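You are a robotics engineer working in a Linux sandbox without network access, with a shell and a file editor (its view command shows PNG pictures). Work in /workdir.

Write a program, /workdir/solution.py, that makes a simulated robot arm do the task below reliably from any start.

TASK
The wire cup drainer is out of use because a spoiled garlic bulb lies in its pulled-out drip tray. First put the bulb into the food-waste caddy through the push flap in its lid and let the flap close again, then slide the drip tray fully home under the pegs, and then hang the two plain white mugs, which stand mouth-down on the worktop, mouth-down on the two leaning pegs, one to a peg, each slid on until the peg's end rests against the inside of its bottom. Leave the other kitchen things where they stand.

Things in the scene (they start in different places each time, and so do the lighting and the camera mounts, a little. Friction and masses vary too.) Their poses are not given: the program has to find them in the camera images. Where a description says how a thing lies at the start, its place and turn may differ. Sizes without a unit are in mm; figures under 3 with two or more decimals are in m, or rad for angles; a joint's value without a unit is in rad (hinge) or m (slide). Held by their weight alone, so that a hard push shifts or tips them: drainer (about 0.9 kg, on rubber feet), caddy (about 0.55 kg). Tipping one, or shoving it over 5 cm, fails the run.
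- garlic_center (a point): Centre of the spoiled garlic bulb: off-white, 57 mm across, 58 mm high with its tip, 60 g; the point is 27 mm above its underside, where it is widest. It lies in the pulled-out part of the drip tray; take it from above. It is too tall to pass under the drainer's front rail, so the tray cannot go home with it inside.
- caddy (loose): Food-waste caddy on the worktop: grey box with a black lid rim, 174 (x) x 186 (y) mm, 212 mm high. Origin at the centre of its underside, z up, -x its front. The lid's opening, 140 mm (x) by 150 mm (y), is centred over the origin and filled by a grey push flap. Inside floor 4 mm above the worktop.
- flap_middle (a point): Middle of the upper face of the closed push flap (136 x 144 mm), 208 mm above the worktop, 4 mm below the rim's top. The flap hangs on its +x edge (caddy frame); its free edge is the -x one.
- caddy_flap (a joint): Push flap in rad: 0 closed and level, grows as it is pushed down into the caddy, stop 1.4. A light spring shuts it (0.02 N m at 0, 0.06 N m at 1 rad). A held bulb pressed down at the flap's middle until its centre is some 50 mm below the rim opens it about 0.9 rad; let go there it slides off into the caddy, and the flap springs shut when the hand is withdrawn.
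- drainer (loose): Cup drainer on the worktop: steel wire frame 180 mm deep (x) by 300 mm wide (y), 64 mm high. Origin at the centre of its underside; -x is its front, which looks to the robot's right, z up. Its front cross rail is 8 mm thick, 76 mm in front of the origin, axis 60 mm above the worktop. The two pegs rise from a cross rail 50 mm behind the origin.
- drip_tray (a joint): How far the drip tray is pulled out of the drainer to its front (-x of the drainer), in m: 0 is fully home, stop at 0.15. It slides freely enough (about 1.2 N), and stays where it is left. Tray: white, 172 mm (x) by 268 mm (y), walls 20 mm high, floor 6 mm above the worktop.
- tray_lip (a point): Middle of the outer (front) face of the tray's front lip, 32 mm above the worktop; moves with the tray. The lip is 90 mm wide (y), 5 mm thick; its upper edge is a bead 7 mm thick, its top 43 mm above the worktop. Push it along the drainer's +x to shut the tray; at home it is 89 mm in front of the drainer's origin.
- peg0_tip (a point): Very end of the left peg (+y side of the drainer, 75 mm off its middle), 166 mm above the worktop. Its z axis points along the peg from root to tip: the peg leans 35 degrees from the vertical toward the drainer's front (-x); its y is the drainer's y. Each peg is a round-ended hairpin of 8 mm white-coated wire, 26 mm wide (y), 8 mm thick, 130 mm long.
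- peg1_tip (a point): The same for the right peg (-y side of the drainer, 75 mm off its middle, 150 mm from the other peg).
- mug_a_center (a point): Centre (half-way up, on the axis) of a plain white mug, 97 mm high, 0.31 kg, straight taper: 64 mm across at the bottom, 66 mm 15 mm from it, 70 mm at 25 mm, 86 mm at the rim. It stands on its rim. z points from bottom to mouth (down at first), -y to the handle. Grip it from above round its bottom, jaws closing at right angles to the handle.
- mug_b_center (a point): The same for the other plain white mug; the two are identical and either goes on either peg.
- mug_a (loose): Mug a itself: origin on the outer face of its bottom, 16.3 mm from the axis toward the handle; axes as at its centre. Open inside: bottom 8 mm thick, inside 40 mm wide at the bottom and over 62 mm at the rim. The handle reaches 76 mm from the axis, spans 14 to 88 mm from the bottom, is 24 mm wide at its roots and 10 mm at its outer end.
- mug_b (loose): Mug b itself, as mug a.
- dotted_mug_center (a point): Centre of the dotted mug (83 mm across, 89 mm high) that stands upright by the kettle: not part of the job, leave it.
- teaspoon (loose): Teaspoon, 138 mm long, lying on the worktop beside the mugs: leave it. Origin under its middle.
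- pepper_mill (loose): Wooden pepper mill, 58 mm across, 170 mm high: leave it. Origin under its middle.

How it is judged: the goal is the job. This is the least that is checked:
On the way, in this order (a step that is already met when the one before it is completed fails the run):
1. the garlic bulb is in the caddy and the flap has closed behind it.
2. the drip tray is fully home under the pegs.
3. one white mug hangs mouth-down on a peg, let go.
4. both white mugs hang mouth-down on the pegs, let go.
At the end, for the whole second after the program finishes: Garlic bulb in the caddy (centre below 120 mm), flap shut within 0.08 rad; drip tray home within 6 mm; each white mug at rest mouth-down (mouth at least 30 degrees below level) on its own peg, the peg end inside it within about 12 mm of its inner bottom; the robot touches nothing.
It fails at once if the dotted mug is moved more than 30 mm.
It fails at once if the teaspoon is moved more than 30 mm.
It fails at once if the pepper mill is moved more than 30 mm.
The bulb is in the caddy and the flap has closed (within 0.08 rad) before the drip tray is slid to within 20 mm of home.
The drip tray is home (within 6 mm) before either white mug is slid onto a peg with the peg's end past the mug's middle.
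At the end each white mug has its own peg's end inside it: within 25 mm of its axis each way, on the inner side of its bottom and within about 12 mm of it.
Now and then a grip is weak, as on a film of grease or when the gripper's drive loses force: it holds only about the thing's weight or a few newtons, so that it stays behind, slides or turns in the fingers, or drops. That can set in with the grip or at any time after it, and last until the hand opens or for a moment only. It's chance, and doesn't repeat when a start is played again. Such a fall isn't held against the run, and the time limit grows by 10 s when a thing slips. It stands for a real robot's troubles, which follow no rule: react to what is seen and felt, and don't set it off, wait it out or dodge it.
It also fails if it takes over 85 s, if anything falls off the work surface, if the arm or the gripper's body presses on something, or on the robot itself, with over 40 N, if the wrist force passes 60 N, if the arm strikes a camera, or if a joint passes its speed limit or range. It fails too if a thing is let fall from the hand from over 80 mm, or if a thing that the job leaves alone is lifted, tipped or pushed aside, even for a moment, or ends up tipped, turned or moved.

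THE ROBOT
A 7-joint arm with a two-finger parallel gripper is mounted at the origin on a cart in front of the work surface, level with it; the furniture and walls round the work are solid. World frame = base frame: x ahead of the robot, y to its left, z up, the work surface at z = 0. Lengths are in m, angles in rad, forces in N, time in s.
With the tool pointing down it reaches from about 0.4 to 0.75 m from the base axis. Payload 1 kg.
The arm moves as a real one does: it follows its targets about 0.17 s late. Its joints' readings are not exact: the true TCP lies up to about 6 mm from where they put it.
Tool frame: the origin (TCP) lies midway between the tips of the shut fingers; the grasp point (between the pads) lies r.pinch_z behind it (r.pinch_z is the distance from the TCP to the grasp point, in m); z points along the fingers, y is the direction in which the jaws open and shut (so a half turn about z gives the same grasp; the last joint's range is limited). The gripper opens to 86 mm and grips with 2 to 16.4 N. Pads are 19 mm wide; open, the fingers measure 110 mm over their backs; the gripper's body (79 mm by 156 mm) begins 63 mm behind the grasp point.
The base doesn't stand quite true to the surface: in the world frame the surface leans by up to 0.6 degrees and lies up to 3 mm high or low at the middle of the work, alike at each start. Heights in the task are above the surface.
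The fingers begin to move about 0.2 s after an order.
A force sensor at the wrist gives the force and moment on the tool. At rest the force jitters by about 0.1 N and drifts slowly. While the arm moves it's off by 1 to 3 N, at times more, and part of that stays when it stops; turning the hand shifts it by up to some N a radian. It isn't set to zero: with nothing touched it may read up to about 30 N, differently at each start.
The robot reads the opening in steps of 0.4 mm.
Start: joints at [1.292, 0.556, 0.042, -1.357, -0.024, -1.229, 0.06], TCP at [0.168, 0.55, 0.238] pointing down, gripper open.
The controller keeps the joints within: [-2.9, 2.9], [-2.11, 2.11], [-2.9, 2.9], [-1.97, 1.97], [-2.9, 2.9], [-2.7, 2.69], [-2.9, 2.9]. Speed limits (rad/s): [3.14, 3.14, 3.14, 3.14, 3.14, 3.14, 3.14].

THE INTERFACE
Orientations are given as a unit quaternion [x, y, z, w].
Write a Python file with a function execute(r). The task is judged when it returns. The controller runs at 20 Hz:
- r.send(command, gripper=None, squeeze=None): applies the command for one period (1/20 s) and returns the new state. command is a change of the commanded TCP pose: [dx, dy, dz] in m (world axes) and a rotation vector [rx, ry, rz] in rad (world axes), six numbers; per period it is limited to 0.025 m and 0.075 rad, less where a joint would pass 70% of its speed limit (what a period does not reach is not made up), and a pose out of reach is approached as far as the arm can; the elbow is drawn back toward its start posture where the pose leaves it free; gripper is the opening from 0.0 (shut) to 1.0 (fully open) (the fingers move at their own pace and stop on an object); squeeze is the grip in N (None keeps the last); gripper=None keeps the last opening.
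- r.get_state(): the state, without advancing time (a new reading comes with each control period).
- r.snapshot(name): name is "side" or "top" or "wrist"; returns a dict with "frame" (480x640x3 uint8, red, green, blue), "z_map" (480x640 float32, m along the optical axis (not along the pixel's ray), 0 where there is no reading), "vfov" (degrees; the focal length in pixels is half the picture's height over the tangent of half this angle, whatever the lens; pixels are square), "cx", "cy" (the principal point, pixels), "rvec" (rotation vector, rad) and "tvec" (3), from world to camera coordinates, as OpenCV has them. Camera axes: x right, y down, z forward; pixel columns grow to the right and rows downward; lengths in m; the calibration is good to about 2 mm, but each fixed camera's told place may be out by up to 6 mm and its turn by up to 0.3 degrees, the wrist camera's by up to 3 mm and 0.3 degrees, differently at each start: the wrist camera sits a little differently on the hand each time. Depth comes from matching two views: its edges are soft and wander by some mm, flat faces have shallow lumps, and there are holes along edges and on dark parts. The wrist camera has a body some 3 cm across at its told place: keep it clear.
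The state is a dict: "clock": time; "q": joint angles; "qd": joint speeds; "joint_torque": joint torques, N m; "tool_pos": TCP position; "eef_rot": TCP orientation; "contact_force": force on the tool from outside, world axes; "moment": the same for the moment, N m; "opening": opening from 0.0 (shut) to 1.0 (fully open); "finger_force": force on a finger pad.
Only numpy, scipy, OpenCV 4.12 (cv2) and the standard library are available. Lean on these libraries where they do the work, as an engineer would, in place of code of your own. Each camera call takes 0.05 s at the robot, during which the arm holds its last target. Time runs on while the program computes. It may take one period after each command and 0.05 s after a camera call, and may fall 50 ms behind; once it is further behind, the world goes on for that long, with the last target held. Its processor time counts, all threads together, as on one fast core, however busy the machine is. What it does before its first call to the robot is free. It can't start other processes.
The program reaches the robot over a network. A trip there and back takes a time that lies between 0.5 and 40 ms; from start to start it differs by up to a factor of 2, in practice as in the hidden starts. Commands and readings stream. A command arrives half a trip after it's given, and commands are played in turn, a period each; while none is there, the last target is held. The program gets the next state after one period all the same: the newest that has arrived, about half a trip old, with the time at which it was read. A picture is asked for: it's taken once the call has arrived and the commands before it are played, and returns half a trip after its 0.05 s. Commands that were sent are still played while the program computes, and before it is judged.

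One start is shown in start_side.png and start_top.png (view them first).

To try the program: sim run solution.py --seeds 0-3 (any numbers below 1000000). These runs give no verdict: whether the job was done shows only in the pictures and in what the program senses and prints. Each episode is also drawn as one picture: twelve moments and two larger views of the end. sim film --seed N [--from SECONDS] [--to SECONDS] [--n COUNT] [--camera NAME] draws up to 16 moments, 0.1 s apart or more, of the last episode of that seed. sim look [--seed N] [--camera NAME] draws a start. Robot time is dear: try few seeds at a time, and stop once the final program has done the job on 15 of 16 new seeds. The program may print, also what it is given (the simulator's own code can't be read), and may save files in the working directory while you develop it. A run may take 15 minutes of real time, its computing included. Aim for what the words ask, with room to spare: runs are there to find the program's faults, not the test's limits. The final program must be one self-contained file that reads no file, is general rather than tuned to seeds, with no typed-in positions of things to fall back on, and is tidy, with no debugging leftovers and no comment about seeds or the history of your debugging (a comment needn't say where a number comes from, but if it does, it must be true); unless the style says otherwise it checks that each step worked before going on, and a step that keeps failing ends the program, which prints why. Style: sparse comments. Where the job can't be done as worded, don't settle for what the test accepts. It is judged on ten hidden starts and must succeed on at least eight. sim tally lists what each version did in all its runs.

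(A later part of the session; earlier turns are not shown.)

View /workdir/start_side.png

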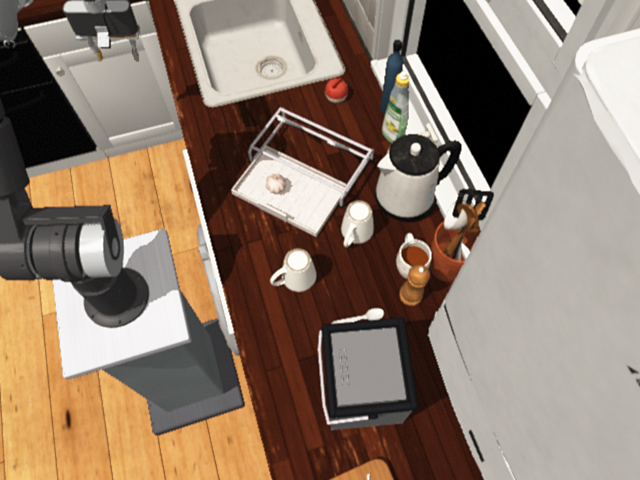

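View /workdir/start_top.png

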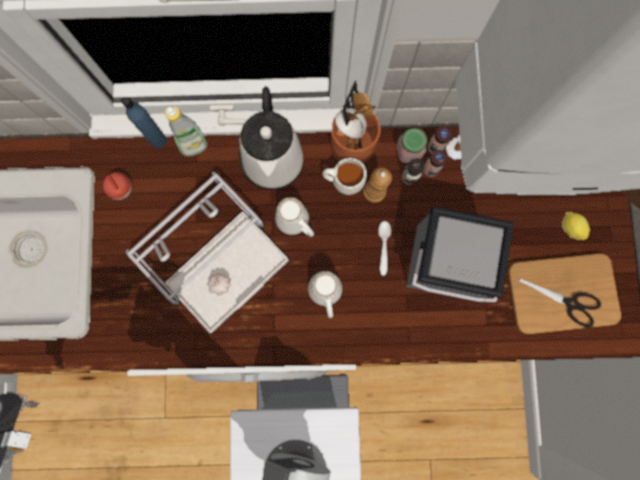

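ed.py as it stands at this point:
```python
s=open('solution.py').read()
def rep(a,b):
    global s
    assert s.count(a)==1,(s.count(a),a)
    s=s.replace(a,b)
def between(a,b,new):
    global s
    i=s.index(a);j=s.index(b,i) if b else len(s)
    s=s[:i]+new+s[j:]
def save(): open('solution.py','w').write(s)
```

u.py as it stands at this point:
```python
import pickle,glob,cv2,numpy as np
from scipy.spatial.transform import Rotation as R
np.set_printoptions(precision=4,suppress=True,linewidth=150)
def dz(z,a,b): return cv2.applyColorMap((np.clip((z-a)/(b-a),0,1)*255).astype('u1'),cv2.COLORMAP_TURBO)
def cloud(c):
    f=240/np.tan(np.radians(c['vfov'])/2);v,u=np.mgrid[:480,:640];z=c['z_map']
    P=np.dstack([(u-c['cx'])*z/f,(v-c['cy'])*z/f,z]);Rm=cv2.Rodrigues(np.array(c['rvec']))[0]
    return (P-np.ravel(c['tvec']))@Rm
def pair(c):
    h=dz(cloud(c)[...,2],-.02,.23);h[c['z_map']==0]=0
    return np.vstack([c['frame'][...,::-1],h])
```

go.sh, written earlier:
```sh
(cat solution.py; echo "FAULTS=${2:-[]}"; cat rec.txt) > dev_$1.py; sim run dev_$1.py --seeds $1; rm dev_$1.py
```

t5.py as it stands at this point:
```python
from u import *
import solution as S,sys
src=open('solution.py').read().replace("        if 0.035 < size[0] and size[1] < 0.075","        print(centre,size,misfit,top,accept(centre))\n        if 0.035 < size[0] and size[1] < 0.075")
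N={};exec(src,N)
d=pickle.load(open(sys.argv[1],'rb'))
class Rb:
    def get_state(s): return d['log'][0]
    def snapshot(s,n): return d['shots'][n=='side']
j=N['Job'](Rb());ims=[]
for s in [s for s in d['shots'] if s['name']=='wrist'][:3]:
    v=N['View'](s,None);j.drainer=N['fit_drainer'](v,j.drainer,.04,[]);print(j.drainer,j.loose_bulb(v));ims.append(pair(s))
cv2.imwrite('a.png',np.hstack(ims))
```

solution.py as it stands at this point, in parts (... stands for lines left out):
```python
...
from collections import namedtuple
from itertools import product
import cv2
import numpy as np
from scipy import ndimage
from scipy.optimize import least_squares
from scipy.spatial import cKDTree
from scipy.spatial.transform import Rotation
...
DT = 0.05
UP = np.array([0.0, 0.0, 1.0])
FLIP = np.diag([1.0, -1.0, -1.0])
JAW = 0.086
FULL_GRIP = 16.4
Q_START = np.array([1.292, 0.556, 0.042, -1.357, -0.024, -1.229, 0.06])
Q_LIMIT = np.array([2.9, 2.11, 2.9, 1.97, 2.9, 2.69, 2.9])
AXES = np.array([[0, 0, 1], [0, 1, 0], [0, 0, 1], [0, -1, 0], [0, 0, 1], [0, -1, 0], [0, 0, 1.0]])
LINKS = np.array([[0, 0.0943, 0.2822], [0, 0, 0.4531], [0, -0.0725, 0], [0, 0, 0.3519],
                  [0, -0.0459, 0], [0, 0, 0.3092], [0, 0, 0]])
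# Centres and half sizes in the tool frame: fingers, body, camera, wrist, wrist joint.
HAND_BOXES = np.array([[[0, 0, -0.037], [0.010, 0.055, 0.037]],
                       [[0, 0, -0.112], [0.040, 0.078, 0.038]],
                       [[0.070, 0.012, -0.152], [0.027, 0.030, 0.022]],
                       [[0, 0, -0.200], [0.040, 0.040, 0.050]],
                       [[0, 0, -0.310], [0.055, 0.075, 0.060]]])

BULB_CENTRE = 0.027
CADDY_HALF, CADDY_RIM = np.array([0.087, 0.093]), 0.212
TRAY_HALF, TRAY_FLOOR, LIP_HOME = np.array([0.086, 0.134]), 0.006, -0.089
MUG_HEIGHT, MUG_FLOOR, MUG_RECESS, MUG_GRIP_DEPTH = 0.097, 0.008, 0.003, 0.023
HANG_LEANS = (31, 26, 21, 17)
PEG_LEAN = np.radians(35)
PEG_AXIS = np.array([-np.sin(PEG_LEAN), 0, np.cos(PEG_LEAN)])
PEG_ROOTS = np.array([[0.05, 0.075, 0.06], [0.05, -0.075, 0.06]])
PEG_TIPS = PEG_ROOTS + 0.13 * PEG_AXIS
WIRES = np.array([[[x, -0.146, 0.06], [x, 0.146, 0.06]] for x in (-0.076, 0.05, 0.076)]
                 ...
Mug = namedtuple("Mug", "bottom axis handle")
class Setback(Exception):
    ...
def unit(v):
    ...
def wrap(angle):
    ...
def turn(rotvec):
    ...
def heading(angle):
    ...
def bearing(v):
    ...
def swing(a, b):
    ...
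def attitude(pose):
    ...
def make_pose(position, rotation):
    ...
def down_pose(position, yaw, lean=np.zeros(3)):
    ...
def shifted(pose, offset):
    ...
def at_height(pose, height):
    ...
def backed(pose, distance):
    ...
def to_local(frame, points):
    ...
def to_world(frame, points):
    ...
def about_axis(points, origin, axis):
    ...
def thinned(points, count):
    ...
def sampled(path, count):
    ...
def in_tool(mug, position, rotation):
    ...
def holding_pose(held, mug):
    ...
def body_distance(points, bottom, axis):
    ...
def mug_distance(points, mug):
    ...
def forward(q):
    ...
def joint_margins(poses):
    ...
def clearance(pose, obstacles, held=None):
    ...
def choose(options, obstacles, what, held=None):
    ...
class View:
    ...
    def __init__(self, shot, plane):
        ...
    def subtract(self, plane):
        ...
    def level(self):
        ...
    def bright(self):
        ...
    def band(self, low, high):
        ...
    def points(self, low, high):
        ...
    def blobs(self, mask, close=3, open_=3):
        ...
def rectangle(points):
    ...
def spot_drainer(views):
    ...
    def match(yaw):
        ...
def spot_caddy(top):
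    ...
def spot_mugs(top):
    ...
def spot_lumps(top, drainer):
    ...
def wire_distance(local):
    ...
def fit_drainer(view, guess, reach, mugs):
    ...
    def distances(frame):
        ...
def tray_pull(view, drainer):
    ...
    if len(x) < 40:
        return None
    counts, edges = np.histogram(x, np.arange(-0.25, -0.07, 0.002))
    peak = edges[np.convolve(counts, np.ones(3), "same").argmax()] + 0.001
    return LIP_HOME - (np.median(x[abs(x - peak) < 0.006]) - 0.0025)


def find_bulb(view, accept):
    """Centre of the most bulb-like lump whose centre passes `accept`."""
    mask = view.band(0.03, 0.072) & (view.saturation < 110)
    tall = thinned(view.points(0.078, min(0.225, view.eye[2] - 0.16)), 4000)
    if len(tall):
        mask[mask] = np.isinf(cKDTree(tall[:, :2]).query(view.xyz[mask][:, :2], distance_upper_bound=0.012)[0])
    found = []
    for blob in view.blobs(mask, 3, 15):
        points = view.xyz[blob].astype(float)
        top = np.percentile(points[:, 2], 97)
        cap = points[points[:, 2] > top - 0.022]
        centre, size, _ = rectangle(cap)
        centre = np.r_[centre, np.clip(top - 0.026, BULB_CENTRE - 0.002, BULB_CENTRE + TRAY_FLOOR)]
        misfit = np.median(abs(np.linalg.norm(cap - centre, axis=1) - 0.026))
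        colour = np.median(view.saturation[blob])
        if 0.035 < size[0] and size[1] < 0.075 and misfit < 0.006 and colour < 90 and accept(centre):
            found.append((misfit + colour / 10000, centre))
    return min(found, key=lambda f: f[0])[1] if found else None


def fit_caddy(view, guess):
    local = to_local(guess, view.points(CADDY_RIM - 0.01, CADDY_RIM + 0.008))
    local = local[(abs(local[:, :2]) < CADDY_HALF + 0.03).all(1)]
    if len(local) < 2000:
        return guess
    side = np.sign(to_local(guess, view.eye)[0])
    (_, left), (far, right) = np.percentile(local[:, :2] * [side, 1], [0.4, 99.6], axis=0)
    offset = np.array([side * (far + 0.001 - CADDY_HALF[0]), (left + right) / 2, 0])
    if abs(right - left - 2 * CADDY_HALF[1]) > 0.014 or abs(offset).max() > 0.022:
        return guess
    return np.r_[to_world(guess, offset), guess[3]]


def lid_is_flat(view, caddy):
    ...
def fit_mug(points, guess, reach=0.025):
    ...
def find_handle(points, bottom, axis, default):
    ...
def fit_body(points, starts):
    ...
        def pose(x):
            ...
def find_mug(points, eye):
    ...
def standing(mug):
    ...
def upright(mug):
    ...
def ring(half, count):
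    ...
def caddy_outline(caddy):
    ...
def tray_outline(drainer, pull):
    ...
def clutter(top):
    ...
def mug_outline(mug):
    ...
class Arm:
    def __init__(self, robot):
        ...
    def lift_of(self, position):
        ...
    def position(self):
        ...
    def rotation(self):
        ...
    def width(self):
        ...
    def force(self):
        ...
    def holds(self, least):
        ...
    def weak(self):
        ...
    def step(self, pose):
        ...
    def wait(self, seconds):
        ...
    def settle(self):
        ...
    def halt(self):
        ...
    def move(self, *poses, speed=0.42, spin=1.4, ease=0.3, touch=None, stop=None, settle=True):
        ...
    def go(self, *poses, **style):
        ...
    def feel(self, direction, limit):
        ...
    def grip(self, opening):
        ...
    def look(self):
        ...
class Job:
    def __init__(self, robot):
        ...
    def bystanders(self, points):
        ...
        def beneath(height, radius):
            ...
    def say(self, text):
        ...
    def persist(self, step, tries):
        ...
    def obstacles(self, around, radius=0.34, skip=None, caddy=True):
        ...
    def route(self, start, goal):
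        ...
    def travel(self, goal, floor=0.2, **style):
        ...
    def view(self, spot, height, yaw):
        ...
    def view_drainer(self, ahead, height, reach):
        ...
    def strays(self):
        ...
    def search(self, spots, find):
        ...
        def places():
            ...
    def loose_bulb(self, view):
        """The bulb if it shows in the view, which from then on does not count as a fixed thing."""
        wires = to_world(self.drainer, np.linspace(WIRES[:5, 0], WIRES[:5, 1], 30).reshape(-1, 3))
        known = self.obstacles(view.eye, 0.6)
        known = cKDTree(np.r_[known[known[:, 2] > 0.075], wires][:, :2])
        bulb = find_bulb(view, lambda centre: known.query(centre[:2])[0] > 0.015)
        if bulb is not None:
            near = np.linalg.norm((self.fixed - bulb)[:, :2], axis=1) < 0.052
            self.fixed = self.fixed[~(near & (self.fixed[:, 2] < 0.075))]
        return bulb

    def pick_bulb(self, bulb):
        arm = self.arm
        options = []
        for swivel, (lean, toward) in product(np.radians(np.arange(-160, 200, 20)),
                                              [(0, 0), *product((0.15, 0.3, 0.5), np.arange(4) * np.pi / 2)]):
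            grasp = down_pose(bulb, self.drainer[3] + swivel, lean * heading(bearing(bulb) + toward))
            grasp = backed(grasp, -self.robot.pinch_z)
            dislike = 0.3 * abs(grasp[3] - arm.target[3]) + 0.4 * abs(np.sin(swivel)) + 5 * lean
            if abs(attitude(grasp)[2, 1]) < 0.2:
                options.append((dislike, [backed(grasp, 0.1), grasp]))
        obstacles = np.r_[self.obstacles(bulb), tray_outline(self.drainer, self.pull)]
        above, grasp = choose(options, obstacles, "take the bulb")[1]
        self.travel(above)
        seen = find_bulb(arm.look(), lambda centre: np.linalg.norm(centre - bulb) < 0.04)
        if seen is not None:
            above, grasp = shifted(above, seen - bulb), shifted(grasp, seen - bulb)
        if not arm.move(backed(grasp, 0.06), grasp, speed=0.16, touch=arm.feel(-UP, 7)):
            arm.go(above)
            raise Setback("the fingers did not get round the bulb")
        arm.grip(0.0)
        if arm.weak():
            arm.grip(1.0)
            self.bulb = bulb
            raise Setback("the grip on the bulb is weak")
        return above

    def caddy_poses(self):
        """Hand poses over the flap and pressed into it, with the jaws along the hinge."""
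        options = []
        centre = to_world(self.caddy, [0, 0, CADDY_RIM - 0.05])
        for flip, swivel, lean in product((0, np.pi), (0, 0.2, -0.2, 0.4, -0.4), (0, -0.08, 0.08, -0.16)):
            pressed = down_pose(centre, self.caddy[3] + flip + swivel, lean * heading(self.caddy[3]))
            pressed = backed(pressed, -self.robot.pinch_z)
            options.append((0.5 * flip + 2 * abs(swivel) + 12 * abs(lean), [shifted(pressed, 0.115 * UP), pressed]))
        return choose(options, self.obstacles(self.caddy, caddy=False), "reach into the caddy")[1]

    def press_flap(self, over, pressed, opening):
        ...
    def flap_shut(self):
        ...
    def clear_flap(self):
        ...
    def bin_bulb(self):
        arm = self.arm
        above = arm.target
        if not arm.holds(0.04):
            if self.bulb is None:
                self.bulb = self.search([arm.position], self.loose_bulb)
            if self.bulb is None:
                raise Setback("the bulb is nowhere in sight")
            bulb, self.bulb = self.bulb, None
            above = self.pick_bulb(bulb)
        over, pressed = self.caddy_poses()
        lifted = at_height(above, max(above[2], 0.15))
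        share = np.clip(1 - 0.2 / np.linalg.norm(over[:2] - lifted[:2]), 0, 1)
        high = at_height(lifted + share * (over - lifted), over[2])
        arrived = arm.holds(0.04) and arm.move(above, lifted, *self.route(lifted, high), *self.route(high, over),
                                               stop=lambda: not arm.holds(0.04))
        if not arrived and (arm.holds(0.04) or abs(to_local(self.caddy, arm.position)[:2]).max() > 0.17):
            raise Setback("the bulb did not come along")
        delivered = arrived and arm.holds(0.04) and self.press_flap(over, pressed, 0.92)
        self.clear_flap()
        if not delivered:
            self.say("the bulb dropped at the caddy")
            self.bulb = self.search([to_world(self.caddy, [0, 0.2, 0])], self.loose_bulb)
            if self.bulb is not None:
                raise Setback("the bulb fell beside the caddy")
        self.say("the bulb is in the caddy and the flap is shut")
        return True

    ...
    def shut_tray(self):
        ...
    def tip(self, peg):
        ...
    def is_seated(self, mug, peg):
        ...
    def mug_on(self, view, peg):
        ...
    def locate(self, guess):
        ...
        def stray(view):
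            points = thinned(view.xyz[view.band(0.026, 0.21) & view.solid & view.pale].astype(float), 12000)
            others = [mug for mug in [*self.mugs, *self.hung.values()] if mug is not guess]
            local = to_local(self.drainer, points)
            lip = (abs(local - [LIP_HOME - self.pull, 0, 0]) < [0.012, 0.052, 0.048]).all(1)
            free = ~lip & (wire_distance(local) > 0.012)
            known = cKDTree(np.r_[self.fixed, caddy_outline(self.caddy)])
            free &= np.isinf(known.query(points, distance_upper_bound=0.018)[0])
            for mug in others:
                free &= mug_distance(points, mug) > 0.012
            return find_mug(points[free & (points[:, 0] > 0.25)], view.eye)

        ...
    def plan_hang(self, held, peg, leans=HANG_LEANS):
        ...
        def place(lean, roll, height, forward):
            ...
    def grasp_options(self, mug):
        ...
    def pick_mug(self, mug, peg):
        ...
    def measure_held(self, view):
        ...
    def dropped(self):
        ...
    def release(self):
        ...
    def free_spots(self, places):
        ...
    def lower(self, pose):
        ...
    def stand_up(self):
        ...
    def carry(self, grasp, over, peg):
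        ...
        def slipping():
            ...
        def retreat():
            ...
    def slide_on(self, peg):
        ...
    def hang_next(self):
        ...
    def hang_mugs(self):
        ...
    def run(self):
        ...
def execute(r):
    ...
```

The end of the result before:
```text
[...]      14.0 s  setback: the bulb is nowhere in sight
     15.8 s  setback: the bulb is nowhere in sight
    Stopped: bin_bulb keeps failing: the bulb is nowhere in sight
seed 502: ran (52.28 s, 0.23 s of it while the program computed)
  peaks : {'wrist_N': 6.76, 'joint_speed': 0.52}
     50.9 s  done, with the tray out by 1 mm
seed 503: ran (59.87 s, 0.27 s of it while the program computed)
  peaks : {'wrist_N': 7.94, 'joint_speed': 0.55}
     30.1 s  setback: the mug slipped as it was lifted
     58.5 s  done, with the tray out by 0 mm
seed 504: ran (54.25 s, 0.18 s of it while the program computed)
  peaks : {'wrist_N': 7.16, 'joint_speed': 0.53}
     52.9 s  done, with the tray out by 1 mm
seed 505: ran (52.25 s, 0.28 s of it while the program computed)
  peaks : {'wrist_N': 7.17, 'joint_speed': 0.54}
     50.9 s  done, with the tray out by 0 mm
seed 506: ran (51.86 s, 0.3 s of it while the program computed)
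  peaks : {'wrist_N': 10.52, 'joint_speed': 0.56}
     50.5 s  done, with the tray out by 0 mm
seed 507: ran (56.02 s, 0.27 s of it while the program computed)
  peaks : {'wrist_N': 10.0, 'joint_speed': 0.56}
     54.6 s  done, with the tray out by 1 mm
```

```bash
cd /workdir; sh go.sh 501 | tail -3; f=$(ls -t data/r_* | head -1); sed -i 's/print(centre,size,misfit,top,accept(centre))/print(centre,size,misfit,top,colour,accept(centre))/; s/\[:3\]:/[:2]:/; s/^cv2.imwrite.*/cv2.imwrite("a.png",np.hstack(ims+[pair(d["shots"][0])]))/' t5.py; python3 t5.py $f
```

View /workdir/a.png

```text
    data/r_4998475474.pkl
seed 501 drawn, picture: /workdir/pics/film_85_501.png
1 run
[0.5282 0.3902 0.033 ] [0.0169 0.0306] 0.004290933859058587 0.06460324048995972 6.0 False
[0.6366 0.0837 0.033 ] [0.011  0.0163] 0.004843355761855215 0.06492984652519225 7.0 False
[0.4217 0.2723 0.033 ] [0.0119 0.0278] 0.004887295041308672 0.06465247064828873 6.0 False
[ 0.3967 -0.1235  0.0318] [0.0127 0.0266] 0.00939887667211263 0.057825892791152 15.0 False
[0.5834 0.2387 0.0005 0.8526] None
[0.7106 0.2283 0.033 ] [0.0073 0.0102] 0.004876154389923608 0.06556149944663048 6.0 False
[0.5295 0.3886 0.033 ] [0.0155 0.0321] 0.004708342159935333 0.06484978526830673 6.0 False
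[0.6376 0.0842 0.033 ] [0.0125 0.0172] 0.004576710206631713 0.06508588790893555 7.0 False
[ 0.3974 -0.1222  0.0316] [0.0157 0.028 ] 0.009866306881287343 0.05758076999336481 15.0 False
[0.5831 0.2387 0.0007 0.8521] None
```

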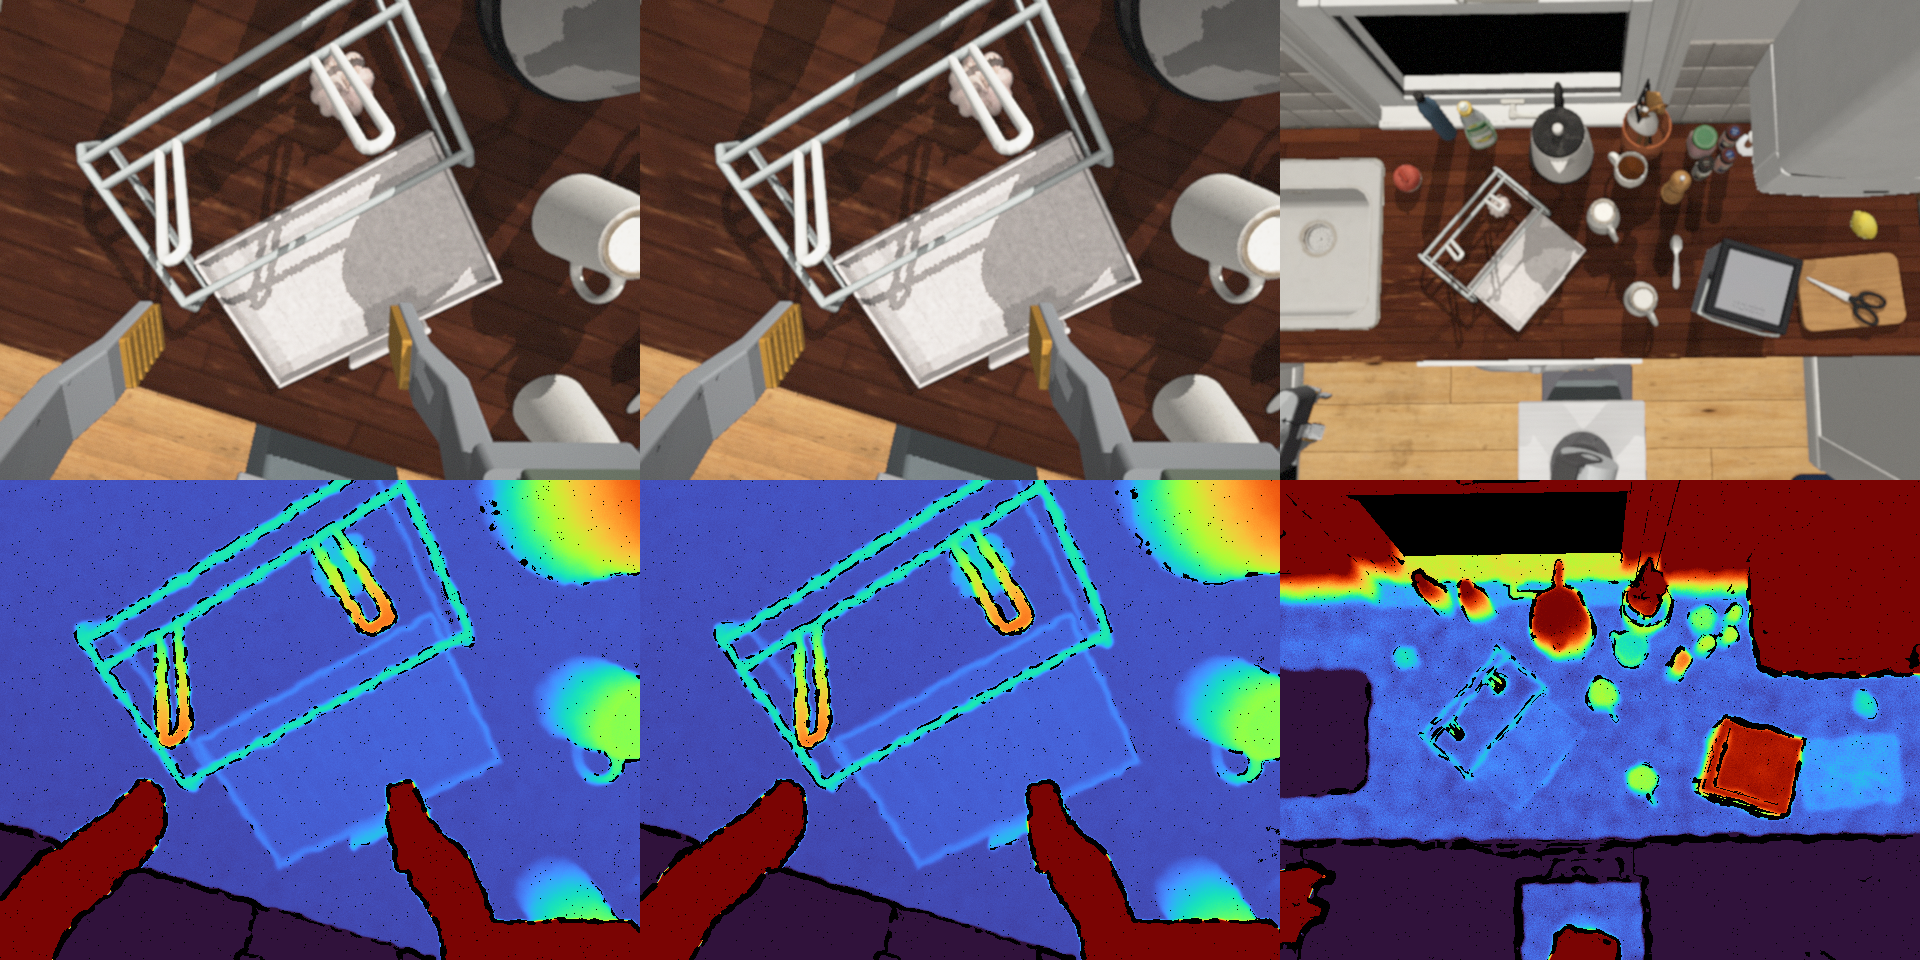

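```bash
cd /workdir; md5sum solution.py; sim run solution.py --seeds 508-515 > f2.txt; grep "^seed.*ran\|stopped\|peaks\|setback\|Stopped\|done\|dropped\|standing" f2.txt | sed 's/(forces.*limit)//'; grep -h "ends" f1.txt f2.txt | awk '{print $6, $13}' | sort | uniq -c
```

```text
8872adbc126a4b194da97fb5463e6420  solution.py
seed 508: ran (61.35 s, 0.37 s of it while the program computed)
  peaks : {'wrist_N': 18.5, 'joint_speed': 0.56}
     31.8 s  setback: the mug slipped or was knocked on the way
     60.0 s  done, with the tray out by 1 mm
seed 509: ran (59.96 s, 0.3 s of it while the program computed)
  peaks : {'wrist_N': 4.92, 'joint_speed': 0.58}
     43.5 s  setback: the mug slipped as it was lifted
     58.6 s  done, with the tray out by 1 mm
seed 510: ran (52.4 s, 0.3 s of it while the program computed)
  peaks : {'wrist_N': 9.01, 'joint_speed': 0.55}
     51.0 s  done, with the tray out by 0 mm
seed 511: ran (52.15 s, 0.26 s of it while the program computed)
  peaks : {'wrist_N': 5.1, 'joint_speed': 0.56}
     50.8 s  done, with the tray out by 2 mm
seed 512: ran (18.02 s, 0.26 s of it while the program computed)
  peaks : {'wrist_N': 2.32, 'joint_speed': 0.52}
     10.8 s  setback: the bulb is nowhere in sight
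     12.6 s  setback: the bulb is nowhere in sight
     14.4 s  setback: the bulb is nowhere in sight
     16.2 s  setback: the bulb is nowhere in sight
    Stopped: bin_bulb keeps failing: the bulb is nowhere in sight
seed 513: ran (56.38 s, 0.25 s of it while the program computed)
  peaks : {'wrist_N': 5.83, 'joint_speed': 0.53}
     55.0 s  done, with the tray out by 0 mm
seed 514: ran (52.07 s, 0.26 s of it while the program computed)
  peaks : {'wrist_N': 9.53, 'joint_speed': 0.57}
     50.7 s  done, with the tray out by 0 mm
seed 515: ran (57.53 s, 0.31 s of it while the program computed)
  peaks : {'wrist_N': 5.45, 'joint_speed': 0.56}
     56.1 s  done, with the tray out by 1 mm
      1 0 14
      6 0 16
      9 0 17
      3 0 18
      1 0 19
      4 1 16
      3 1 17
      2 1 18
      1 1 19
```

```bash
cd /workdir; sim look --seed 512 --camera top | awk '{print $2}' | xargs -I{} cp {} a.png; sim look --seed 512 --camera side | awk '{print $2}' | xargs -I{} cp {} b.png; python3 -c "
import cv2,numpy as np
cv2.imwrite('a.png',np.hstack([cv2.resize(cv2.imread('a.png')[100:380,40:400],None,fx=2.5,fy=2.5),cv2.resize(cv2.imread('b.png')[40:320,150:510],None,fx=2.5,fy=2.5)]))"
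```

View /workdir/a.png

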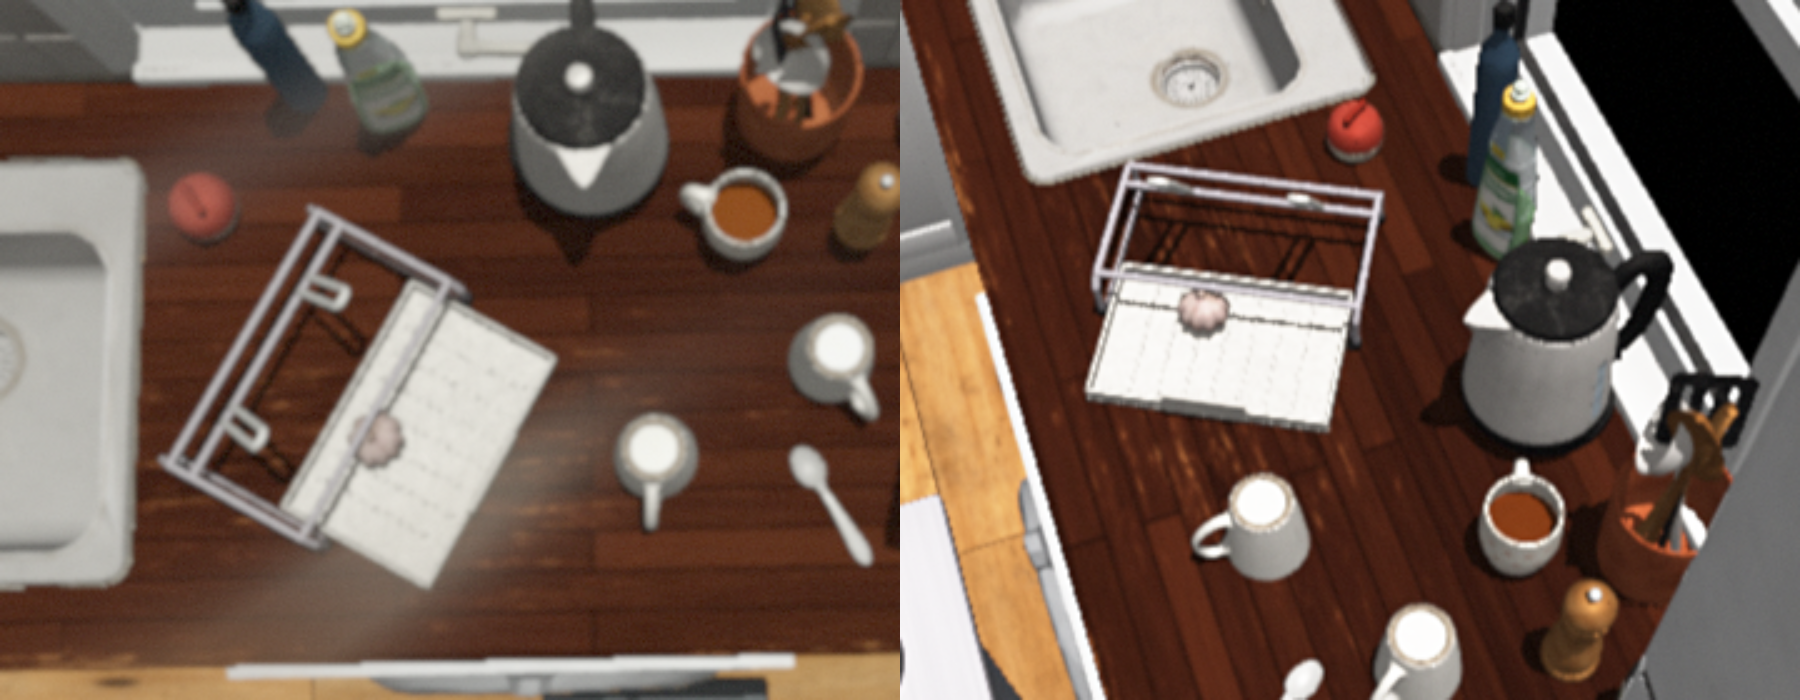

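```bash
cd /workdir; cp solution.py v2.py; python3 - <<'E'
from ed import *
between("def find_bulb","def fit_caddy",'''def off_drainer(points, drainer, pull, margin):
    """Which points belong neither to the drainer's wires nor to the tray's lip."""
    local = to_local(drainer, points)
    lip = (abs(local - [LIP_HOME - pull, 0, 0]) < [0.01, 0.052, 0.048]).all(1)
    return ~lip & (wire_distance(local) > margin)


def find_bulb(view, drainer, pull, accept):
    """Centre of the most bulb-like dome whose centre passes `accept`; wires may hide part of it."""
    mask = view.band(0.03, 0.07) & view.solid & (view.saturation < 110)
    points, colours = view.xyz[mask].astype(float), view.saturation[mask]
    # One point to each 2 mm square, so that counts measure area from any distance.
    keep = np.unique(np.round(points[:, :2] / 0.002) @ [1, 10000], return_index=True)[1]
    keep = keep[off_drainer(points[keep], drainer, pull, 0.008)]
    tall = thinned(view.points(0.078, min(0.225, view.eye[2] - 0.16)), 4000)
    tall = tall[off_drainer(tall, drainer, pull, 0.03)]
    if len(tall):
        keep = keep[np.isinf(cKDTree(tall[:, :2]).query(points[keep, :2], distance_upper_bound=0.012)[0])]
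    points, colours, found = points[keep], colours[keep], []
    for _ in range(5):
        if len(points) < 100:
            break
        few = thinned(points, 500)
        seed = few[cKDTree(few).query_ball_point(few, 0.022, return_length=True).argmax()]
        near = np.linalg.norm((points - seed)[:, :2], axis=1) < 0.045
        dome = points[near]
        fit = least_squares(lambda c: np.linalg.norm(dome - c, axis=1) - BULB_RADIUS, np.r_[seed[:2], 0.028],
                            bounds=([-np.inf, -np.inf, 0.022], [np.inf, np.inf, 0.035]),
                            loss="cauchy", f_scale=0.003, max_nfev=15)
        on = abs(fit.fun) < 0.005
        if on.sum() > 110 and on.sum() > 0.7 * (fit.fun < 0.012).sum():
            colour = np.median(colours[near][on])
            if colour < 90 and rectangle(dome[on])[1][0] > 0.025 and accept(fit.x):
                found.append((on.sum() - 3 * colour, np.r_[fit.x[:2], max(fit.x[2], BULB_CENTRE - 0.002)]))
        points, colours = points[~near], colours[~near]
    return max(found, key=lambda f: f[0])[1] if found else None


''')
rep("BULB_CENTRE = 0.027","BULB_RADIUS, BULB_CENTRE = 0.026, 0.027")
rep("TRAY_HALF, TRAY_FLOOR, LIP_HOME = np.array([0.086, 0.134]), 0.006, -0.089","TRAY_HALF, LIP_HOME = np.array([0.086, 0.134]), -0.089")
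between("        wires = to_world(self.drainer, np.linspace(WIRES[:5","        if bulb is not None:",'''        known = self.obstacles(view.eye, 0.6)
        known = known[known[:, 2] > 0.075]
        known = cKDTree(known[off_drainer(known, self.drainer, self.pull, 0.001), :2])
        bulb = find_bulb(view, self.drainer, self.pull, lambda centre: known.query(centre[:2])[0] > 0.015)
''')
between("            local = to_local(self.drainer, points)\n            lip","            known = cKDTree(np.r_[self.fixed","            free = off_drainer(points, self.drainer, self.pull, 0.012)\n")
between("    def pick_bulb","    def caddy_poses",'''    def plan_bulb(self, bulb):
        """A grip on the bulb, the pose it is approached from, and a way out clear of the wires."""
        pinch, inward = self.robot.pinch_z, heading(self.drainer[3])
        directions = [heading(bearing(bulb))] + [heading(self.drainer[3] + a) for a in np.arange(4) * np.pi / 2]
        leans = [(0, inward), *product((0.15, 0.3, 0.5), directions), *product((0.6, 0.67, 0.74), [-inward])]
        options = []
        for lean, direction in leans:
            axis = np.cos(lean) * UP + np.sin(lean) * direction
            ways = []
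            for slide, rise in ((0, 0.002), (-0.025, 0.002), (-0.045, 0.002), (0.02, 0.012)):
                first = slide * inward + rise * UP
                second = first + (0.1 if lean < 0.55 else 0.17) * axis
                steps = np.array([np.zeros(3), first, second, np.r_[second[:2], max(second[2], 0.13)]])
                centres = to_local(self.drainer, bulb + np.linspace(steps[:-1], steps[1:], 9)[1:].reshape(-1, 3))
                rubbing = np.maximum(0.037 - wire_distance(centres[8:]), 0).max()
                ways.append((400 * rubbing + 10 * abs(slide), steps[1:]))
            effort, steps = min(ways, key=lambda way: way[0])
            for swivel in np.radians(np.arange(-160, 200, 20)):
                grasp = backed(down_pose(bulb, self.drainer[3] + swivel, lean * direction), -pinch)
                if abs(attitude(grasp)[2, 1]) < 0.2:
                    way_out = [shifted(grasp, step) for step in steps]
                    above = backed(grasp, np.linalg.norm(steps[1] - steps[0]))
                    dislike = effort + 0.3 * abs(grasp[3] - self.arm.target[3]) + 0.4 * abs(np.sin(swivel)) + 5 * lean
                    options.append((dislike, [above, backed(grasp, 0.04), grasp, way_out[0]], way_out))
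        obstacles = np.r_[self.obstacles(bulb, 0.3), tray_outline(self.drainer, self.pull)]
        _, (above, _, grasp, _), way_out = choose(options, obstacles, "take the bulb")
        return above, grasp, way_out

    def pick_bulb(self, bulb):
        """Grip the bulb; returns the poses that lift it out."""
        arm = self.arm
        above, grasp, way_out = self.plan_bulb(bulb)
        self.travel(above)
        seen = find_bulb(arm.look(), self.drainer, self.pull, lambda centre: np.linalg.norm(centre - bulb) < 0.04)
        if seen is not None:
            above, grasp, *way_out = (shifted(pose, seen - bulb) for pose in (above, grasp, *way_out))
        tight = wire_distance(to_local(self.drainer, bulb)[None])[0] < 0.05
        if not arm.move(backed(grasp, 0.09), grasp, speed=0.07 if tight else 0.16,
                        touch=arm.feel(attitude(grasp)[:, 2], 7)):
            arm.go(above, speed=0.1)
            raise Setback("the fingers did not get round the bulb")
        arm.grip(0.0)
        if arm.weak():
            arm.grip(1.0)
            arm.go(above, speed=0.16)
            raise Setback("the grip on the bulb is weak")
        if tight:
            arm.go(*way_out[:2], speed=0.09, settle=False)
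            return way_out[2:]
        return way_out

''')
rep("        above = arm.target\n","        way_out = [at_height(arm.target, max(arm.target[2], 0.15))]\n")
rep("            above = self.pick_bulb(bulb)\n","            way_out = self.pick_bulb(bulb)\n")
rep("        lifted = at_height(above, max(above[2], 0.15))\n","        lifted = way_out[-1]\n")
rep("arm.move(above, lifted, *self.route","arm.move(*way_out, *self.route")
save()
E
cat > t8.py <<'E'
from u import *
import solution as S,v2 as O,time
for f in sorted(glob.glob('data/r_*')):
    d=pickle.load(open(f,'rb'))
    class Rb:
        pinch_z=.0115
        def get_state(s): return d['log'][0]
        def snapshot(s,n): return d['shots'][n=='side']
    j=S.Job(Rb());W=[s for s in d['shots'] if s['name']=='wrist']
    if W[0]['state']['clock']>12: continue
    v=S.View(W[0],None);j.drainer=S.fit_drainer(v,j.drainer,.04,[]);j.pull=S.tray_pull(v,j.drainer) or .12
    t=time.process_time();b=j.loose_bulb(v);t=time.process_time()-t;o=O.find_bulb(O.View(W[0],None),lambda c:1)
    print(f[-14:-4],'%.2f'%t,None if b is None else S.to_local(j.drainer,b),None if o is None or b is None else (b-o).round(4),end=' ')
    if b is not None:
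        j.arm.target[3]=j.drainer[3]-1.57;t=time.process_time();a,g,w=j.plan_bulb(b);print('lean %.2f yaw %.1f gap %.3f t%.2f'%(np.hypot(*g[4:]),g[3]-j.drainer[3],S.clearance(g,j.obstacles(b)),time.process_time()-t),end=' ')
    # views after the bulb has gone must show none
    n=0
    for s in W:
        if s['state']['clock']>24 and s['state']['opening']>.9 and s['state']['tool_pos'][2]>.2 and s['state']['clock']<30:
            j.pull=0;n+=j.loose_bulb(S.View(s,v.plane)) is not None
    print('false',n)
for x,y in((-.088,.03),(-.1,-.06),(-.062,0),(-.005,0),(0,.08),(.02,-.08),(.11,0)):
    j.pull=.125;b=S.to_world(j.drainer,[x,y,.029])
    try: a,g,w=j.plan_bulb(b);print(x,y,'lean',S.to_local(np.r_[0,0,0,j.drainer[3]],-S.attitude(g)[:,2]),'yaw %.1f gap %.3f'%(g[3]-j.drainer[3],S.clearance(g,j.obstacles(b))),[S.to_local(j.drainer,p[:3]).round(3) for p in w])
    except S.Setback as e: print(x,y,e)
E
python3 t8.py
```

```text
1127626900 0.06 [-0.1234 -0.0395  0.027 ] [-0.0004  0.0008 -0.003 ] lean 0.00 yaw -3.1 gap 0.030 t0.10 false 0
1127972897 0.07 [-0.1478  0.0209  0.0273] [ 0.0005  0.0004 -0.0031] lean 0.00 yaw -0.0 gap 0.040 t0.09 false 0
Traceback (most recent call last):
  File "/workdir/t8.py", line 11, in <module>
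    v=S.View(W[0],None);j.drainer=S.fit_drainer(v,j.drainer,.04,[]);j.pull=S.tray_pull(v,j.drainer) or .12
                                                                           ~~~~~~~~~~~^^^^^^^^^^^^^
  File "/workdir/solution.py", line 395, in tray_pull
    local = to_local(drainer, view.points(0.036, 0.05))
  File "/workdir/solution.py", line 116, in to_local
    return (points - frame[:3]) @ turn(frame[3] * UP)
                     ~~~~~^^^^
TypeError: 'NoneType' object is not subscriptable
```

```bash
cd /workdir; sed -i "s/    if W\[0\]\['state'\]\['clock'\]>12: continue/    if W[0]['state']['clock']>4 and '4998475474' not in f: continue/" t8.py; python3 t8.py
```

```text
1127626900 0.07 [-0.1234 -0.0395  0.027 ] [-0.0004  0.0008 -0.003 ] lean 0.00 yaw -3.1 gap 0.030 t0.09 false 0
1127972897 0.06 [-0.1478  0.0209  0.0273] [ 0.0005  0.0004 -0.0031] lean 0.00 yaw -0.0 gap 0.040 t0.09 false 0
1479919638 0.07 [-0.1398  0.0078  0.0267] [ 0.0001 -0.0004 -0.0032] lean 0.00 yaw -0.0 gap 0.038 t0.09 false 0
1571339074 0.05 [-0.1481  0.0209  0.0274] [-0.0005  0.0003 -0.0026] lean 0.00 yaw 0.0 gap 0.040 t0.09 false 0
1596112427 0.07 [-0.1233 -0.0394  0.0271] [-0.0008  0.0002 -0.0035] lean 0.00 yaw -3.1 gap 0.030 t0.10 false 0
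2577914023 0.07 [-0.151   0.0339  0.0266] [ 0.0008 -0.0007 -0.0023] lean 0.00 yaw 0.0 gap 0.036 t0.09 false 0
2580901949 0.06 [-0.1095  0.058   0.0268] [-0.0009 -0.0009 -0.0035] lean 0.00 yaw -3.1 gap 0.023 t0.18 false 0
2598218589 0.04 [-0.1542  0.0398  0.0272] [-0.0011  0.0002 -0.0025] lean 0.00 yaw 0.0 gap 0.048 t0.07 false 0
_288424898 0.07 [-0.1368  0.0443  0.0269] [-0.0004  0.0001 -0.0035] lean 0.00 yaw -0.3 gap 0.029 t0.09 false 0
3262489842 0.06 [-0.2495  0.0009  0.0257] [-0.0005 -0.0023  0.    ] lean 0.15 yaw -0.0 gap 0.088 t0.11 false 0
3726705765 0.06 [-0.1102  0.2083  0.0252] [-0.0013 -0.0008  0.    ] lean 0.00 yaw -1.4 gap 0.039 t0.09 false 0
3732123220 0.06 [-0.25    0.0012  0.0256] [-0.0015 -0.0023  0.    ] lean 0.15 yaw 0.0 gap 0.087 t0.08 false 0
3736389331 0.05 [-0.0921  0.2065  0.0253] [-0.0016  0.0018  0.    ] lean 0.00 yaw -1.4 gap 0.036 t0.07 false 0
3736842104 0.06 [-0.147   0.0268  0.0271] [-0.0005  0.0007 -0.0029] lean 0.00 yaw -0.0 gap 0.036 t0.09 false 0
3873919668 0.05 [-0.1364  0.0723  0.0271] [-0.0012 -0.0003 -0.004 ] lean 0.15 yaw -2.4 gap 0.014 t0.19 false 0
3911081581 0.06 [-0.1339 -0.0627  0.0276] [ 0.0004  0.0006 -0.0031] lean 0.00 yaw -2.8 gap 0.030 t0.24 false 0
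_452623847 0.04 [-0.1281  0.0388  0.0275] [-0.0007 -0.0001 -0.0029] lean 0.00 yaw -3.1 gap 0.032 t0.07 false 0
4998475474 0.06 [ 0.0224 -0.0797  0.0245] None lean 0.60 yaw -0.0 gap -0.004 t0.31 false 0
_623824254 0.06 [-0.1405  0.0655  0.0272] [-0.001  -0.0002 -0.0037] lean 0.00 yaw -2.4 gap 0.021 t0.18 false 0
_699310783 0.07 [-0.1337  0.0103  0.0274] [ 0.0004  0.0002 -0.0034] lean 0.00 yaw 0.0 gap 0.035 t0.09 false 0
-0.088 0.03 lean [-0.4794 -0.      0.8776] yaw -0.0 gap 0.015 [array([-0.107,  0.03 ,  0.021]), array([-0.155,  0.03 ,  0.109]), array([-0.155,  0.03 ,  0.149])]
-0.1 -0.06 lean [-0.1494 -0.      0.9888] yaw -3.1 gap 0.018 [array([-0.098, -0.06 ,  0.02 ]), array([-0.113, -0.06 ,  0.119]), array([-0.113, -0.06 ,  0.148])]
-0.062 0 lean [-0.6743  0.      0.7385] yaw 0.0 gap 0.001 [array([-0.034, -0.   ,  0.033]), array([-0.149, -0.   ,  0.158]), array([-0.149, -0.   ,  0.158])]
-0.005 0 lean [-0.4794 -0.      0.8776] yaw 0.0 gap 0.008 [array([0.001, 0.   , 0.021]), array([-0.047,  0.   ,  0.109]), array([-0.047,  0.   ,  0.149])]
0 0.08 lean [-0.4794 -0.      0.8776] yaw -3.1 gap 0.005 [array([-0.019,  0.08 ,  0.021]), array([-0.067,  0.08 ,  0.109]), array([-0.067,  0.08 ,  0.149])]
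0.02 -0.08 lean [-0.5646  0.      0.8253] yaw -0.0 gap -0.000 [array([ 0.026, -0.08 ,  0.022]), array([-0.069, -0.08 ,  0.162]), array([-0.069, -0.08 ,  0.162])]
0.11 0 lean [0. 0. 1.] yaw 0.0 gap 0.024 [array([ 0.11, -0.  ,  0.02]), array([ 0.11, -0.  ,  0.12]), array([ 0.11 , -0.   ,  0.148])]
```

```bash
cd /workdir; python3 - <<'E'
from ed import *
rep("np.r_[fit.x[:2], max(fit.x[2], BULB_CENTRE - 0.002)]))","fit.x + 0.0025 * UP))")
rep("product((0.6, 0.67, 0.74), [-inward])","product((0.6, 0.65, 0.7, 0.75), [-inward])")
save()
E
sh go.sh 501,512,302,324 | grep -v "printed\|faults"
```

```text
seed 501: ran (64.14 s, 1.04 s of it while the program computed)
  peaks (forces smoothed over 0.04 s; joint_speed as a share of its limit): {'wrist_N': 12.41, 'joint_speed': 0.66}
      8.6 s  setback: the fingers did not get round the bulb
     26.0 s  the bulb is in the caddy and the flap is shut
     36.1 s  the tray is home
     48.1 s  a mug hangs on peg 1
     60.4 s  a mug hangs on peg 0
     62.6 s  peg 0 ends 0 mm from its mug's inner bottom, 18 mm off the axis
     62.6 s  peg 1 ends 1 mm from its mug's inner bottom, 17 mm off the axis
     62.6 s  done, with the tray out by 0 mm
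    data/r_7080643969.pkl
seed 512: ran (74.14 s, 0.81 s of it while the program computed)
  peaks (forces smoothed over 0.04 s; joint_speed as a share of its limit): {'wrist_N': 18.93, 'joint_speed': 0.54}
     15.8 s  the bulb is in the caddy and the flap is shut
     25.4 s  the tray is home
     35.3 s  setback: the mug slipped or was knocked on the way
     45.0 s  setback: the mug slipped or was knocked on the way
     56.6 s  a mug hangs on peg 1
     70.2 s  a mug hangs on peg 0
     72.6 s  peg 0 ends 0 mm from its mug's inner bottom, 18 mm off the axis
     72.6 s  peg 1 ends 0 mm from its mug's inner bottom, 17 mm off the axis
     72.6 s  done, with the tray out by 1 mm
    data/r_7123552964.pkl
seed 302: ran (62.25 s, 0.78 s of it while the program computed)
  peaks (forces smoothed over 0.04 s; joint_speed as a share of its limit): {'wrist_N': 10.61, 'joint_speed': 0.55}
     15.8 s  the bulb is in the caddy and the flap is shut
     25.3 s  the tray is home
     37.7 s  a mug hangs on peg 1
     48.2 s  setback: the mug slipped or was knocked on the way
     58.4 s  a mug hangs on peg 0
     60.8 s  peg 0 ends 0 mm from its mug's inner bottom, 17 mm off the axis
     60.8 s  peg 1 ends 0 mm from its mug's inner bottom, 17 mm off the axis
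     60.8 s  done, with the tray out by 1 mm
    data/r_7103725289.pkl
seed 324: ran (63.6 s, 1.0 s of it while the program computed)
  peaks (forces smoothed over 0.04 s; joint_speed as a share of its limit): {'wrist_N': 11.7, 'joint_speed': 0.57}
     17.1 s  the bulb is in the caddy and the flap is shut
     26.9 s  the tray is home
     39.1 s  a mug hangs on peg 1
     46.1 s  setback: the mug slipped as it was lifted
     59.9 s  a mug hangs on peg 0
     62.1 s  peg 0 ends 0 mm from its mug's inner bottom, 16 mm off the axis
     62.1 s  peg 1 ends 0 mm from its mug's inner bottom, 17 mm off the axis
     62.1 s  done, with the tray out by 1 mm
    data/r_7144904095.pkl
seed 302 drawn, picture: /workdir/pics/film_97_302.png
seed 324 drawn, picture: /workdir/pics/film_97_324.png
seed 501 drawn, picture: /workdir/pics/film_97_501.png
seed 512 drawn, picture: /workdir/pics/film_97_512.png
4 run
```

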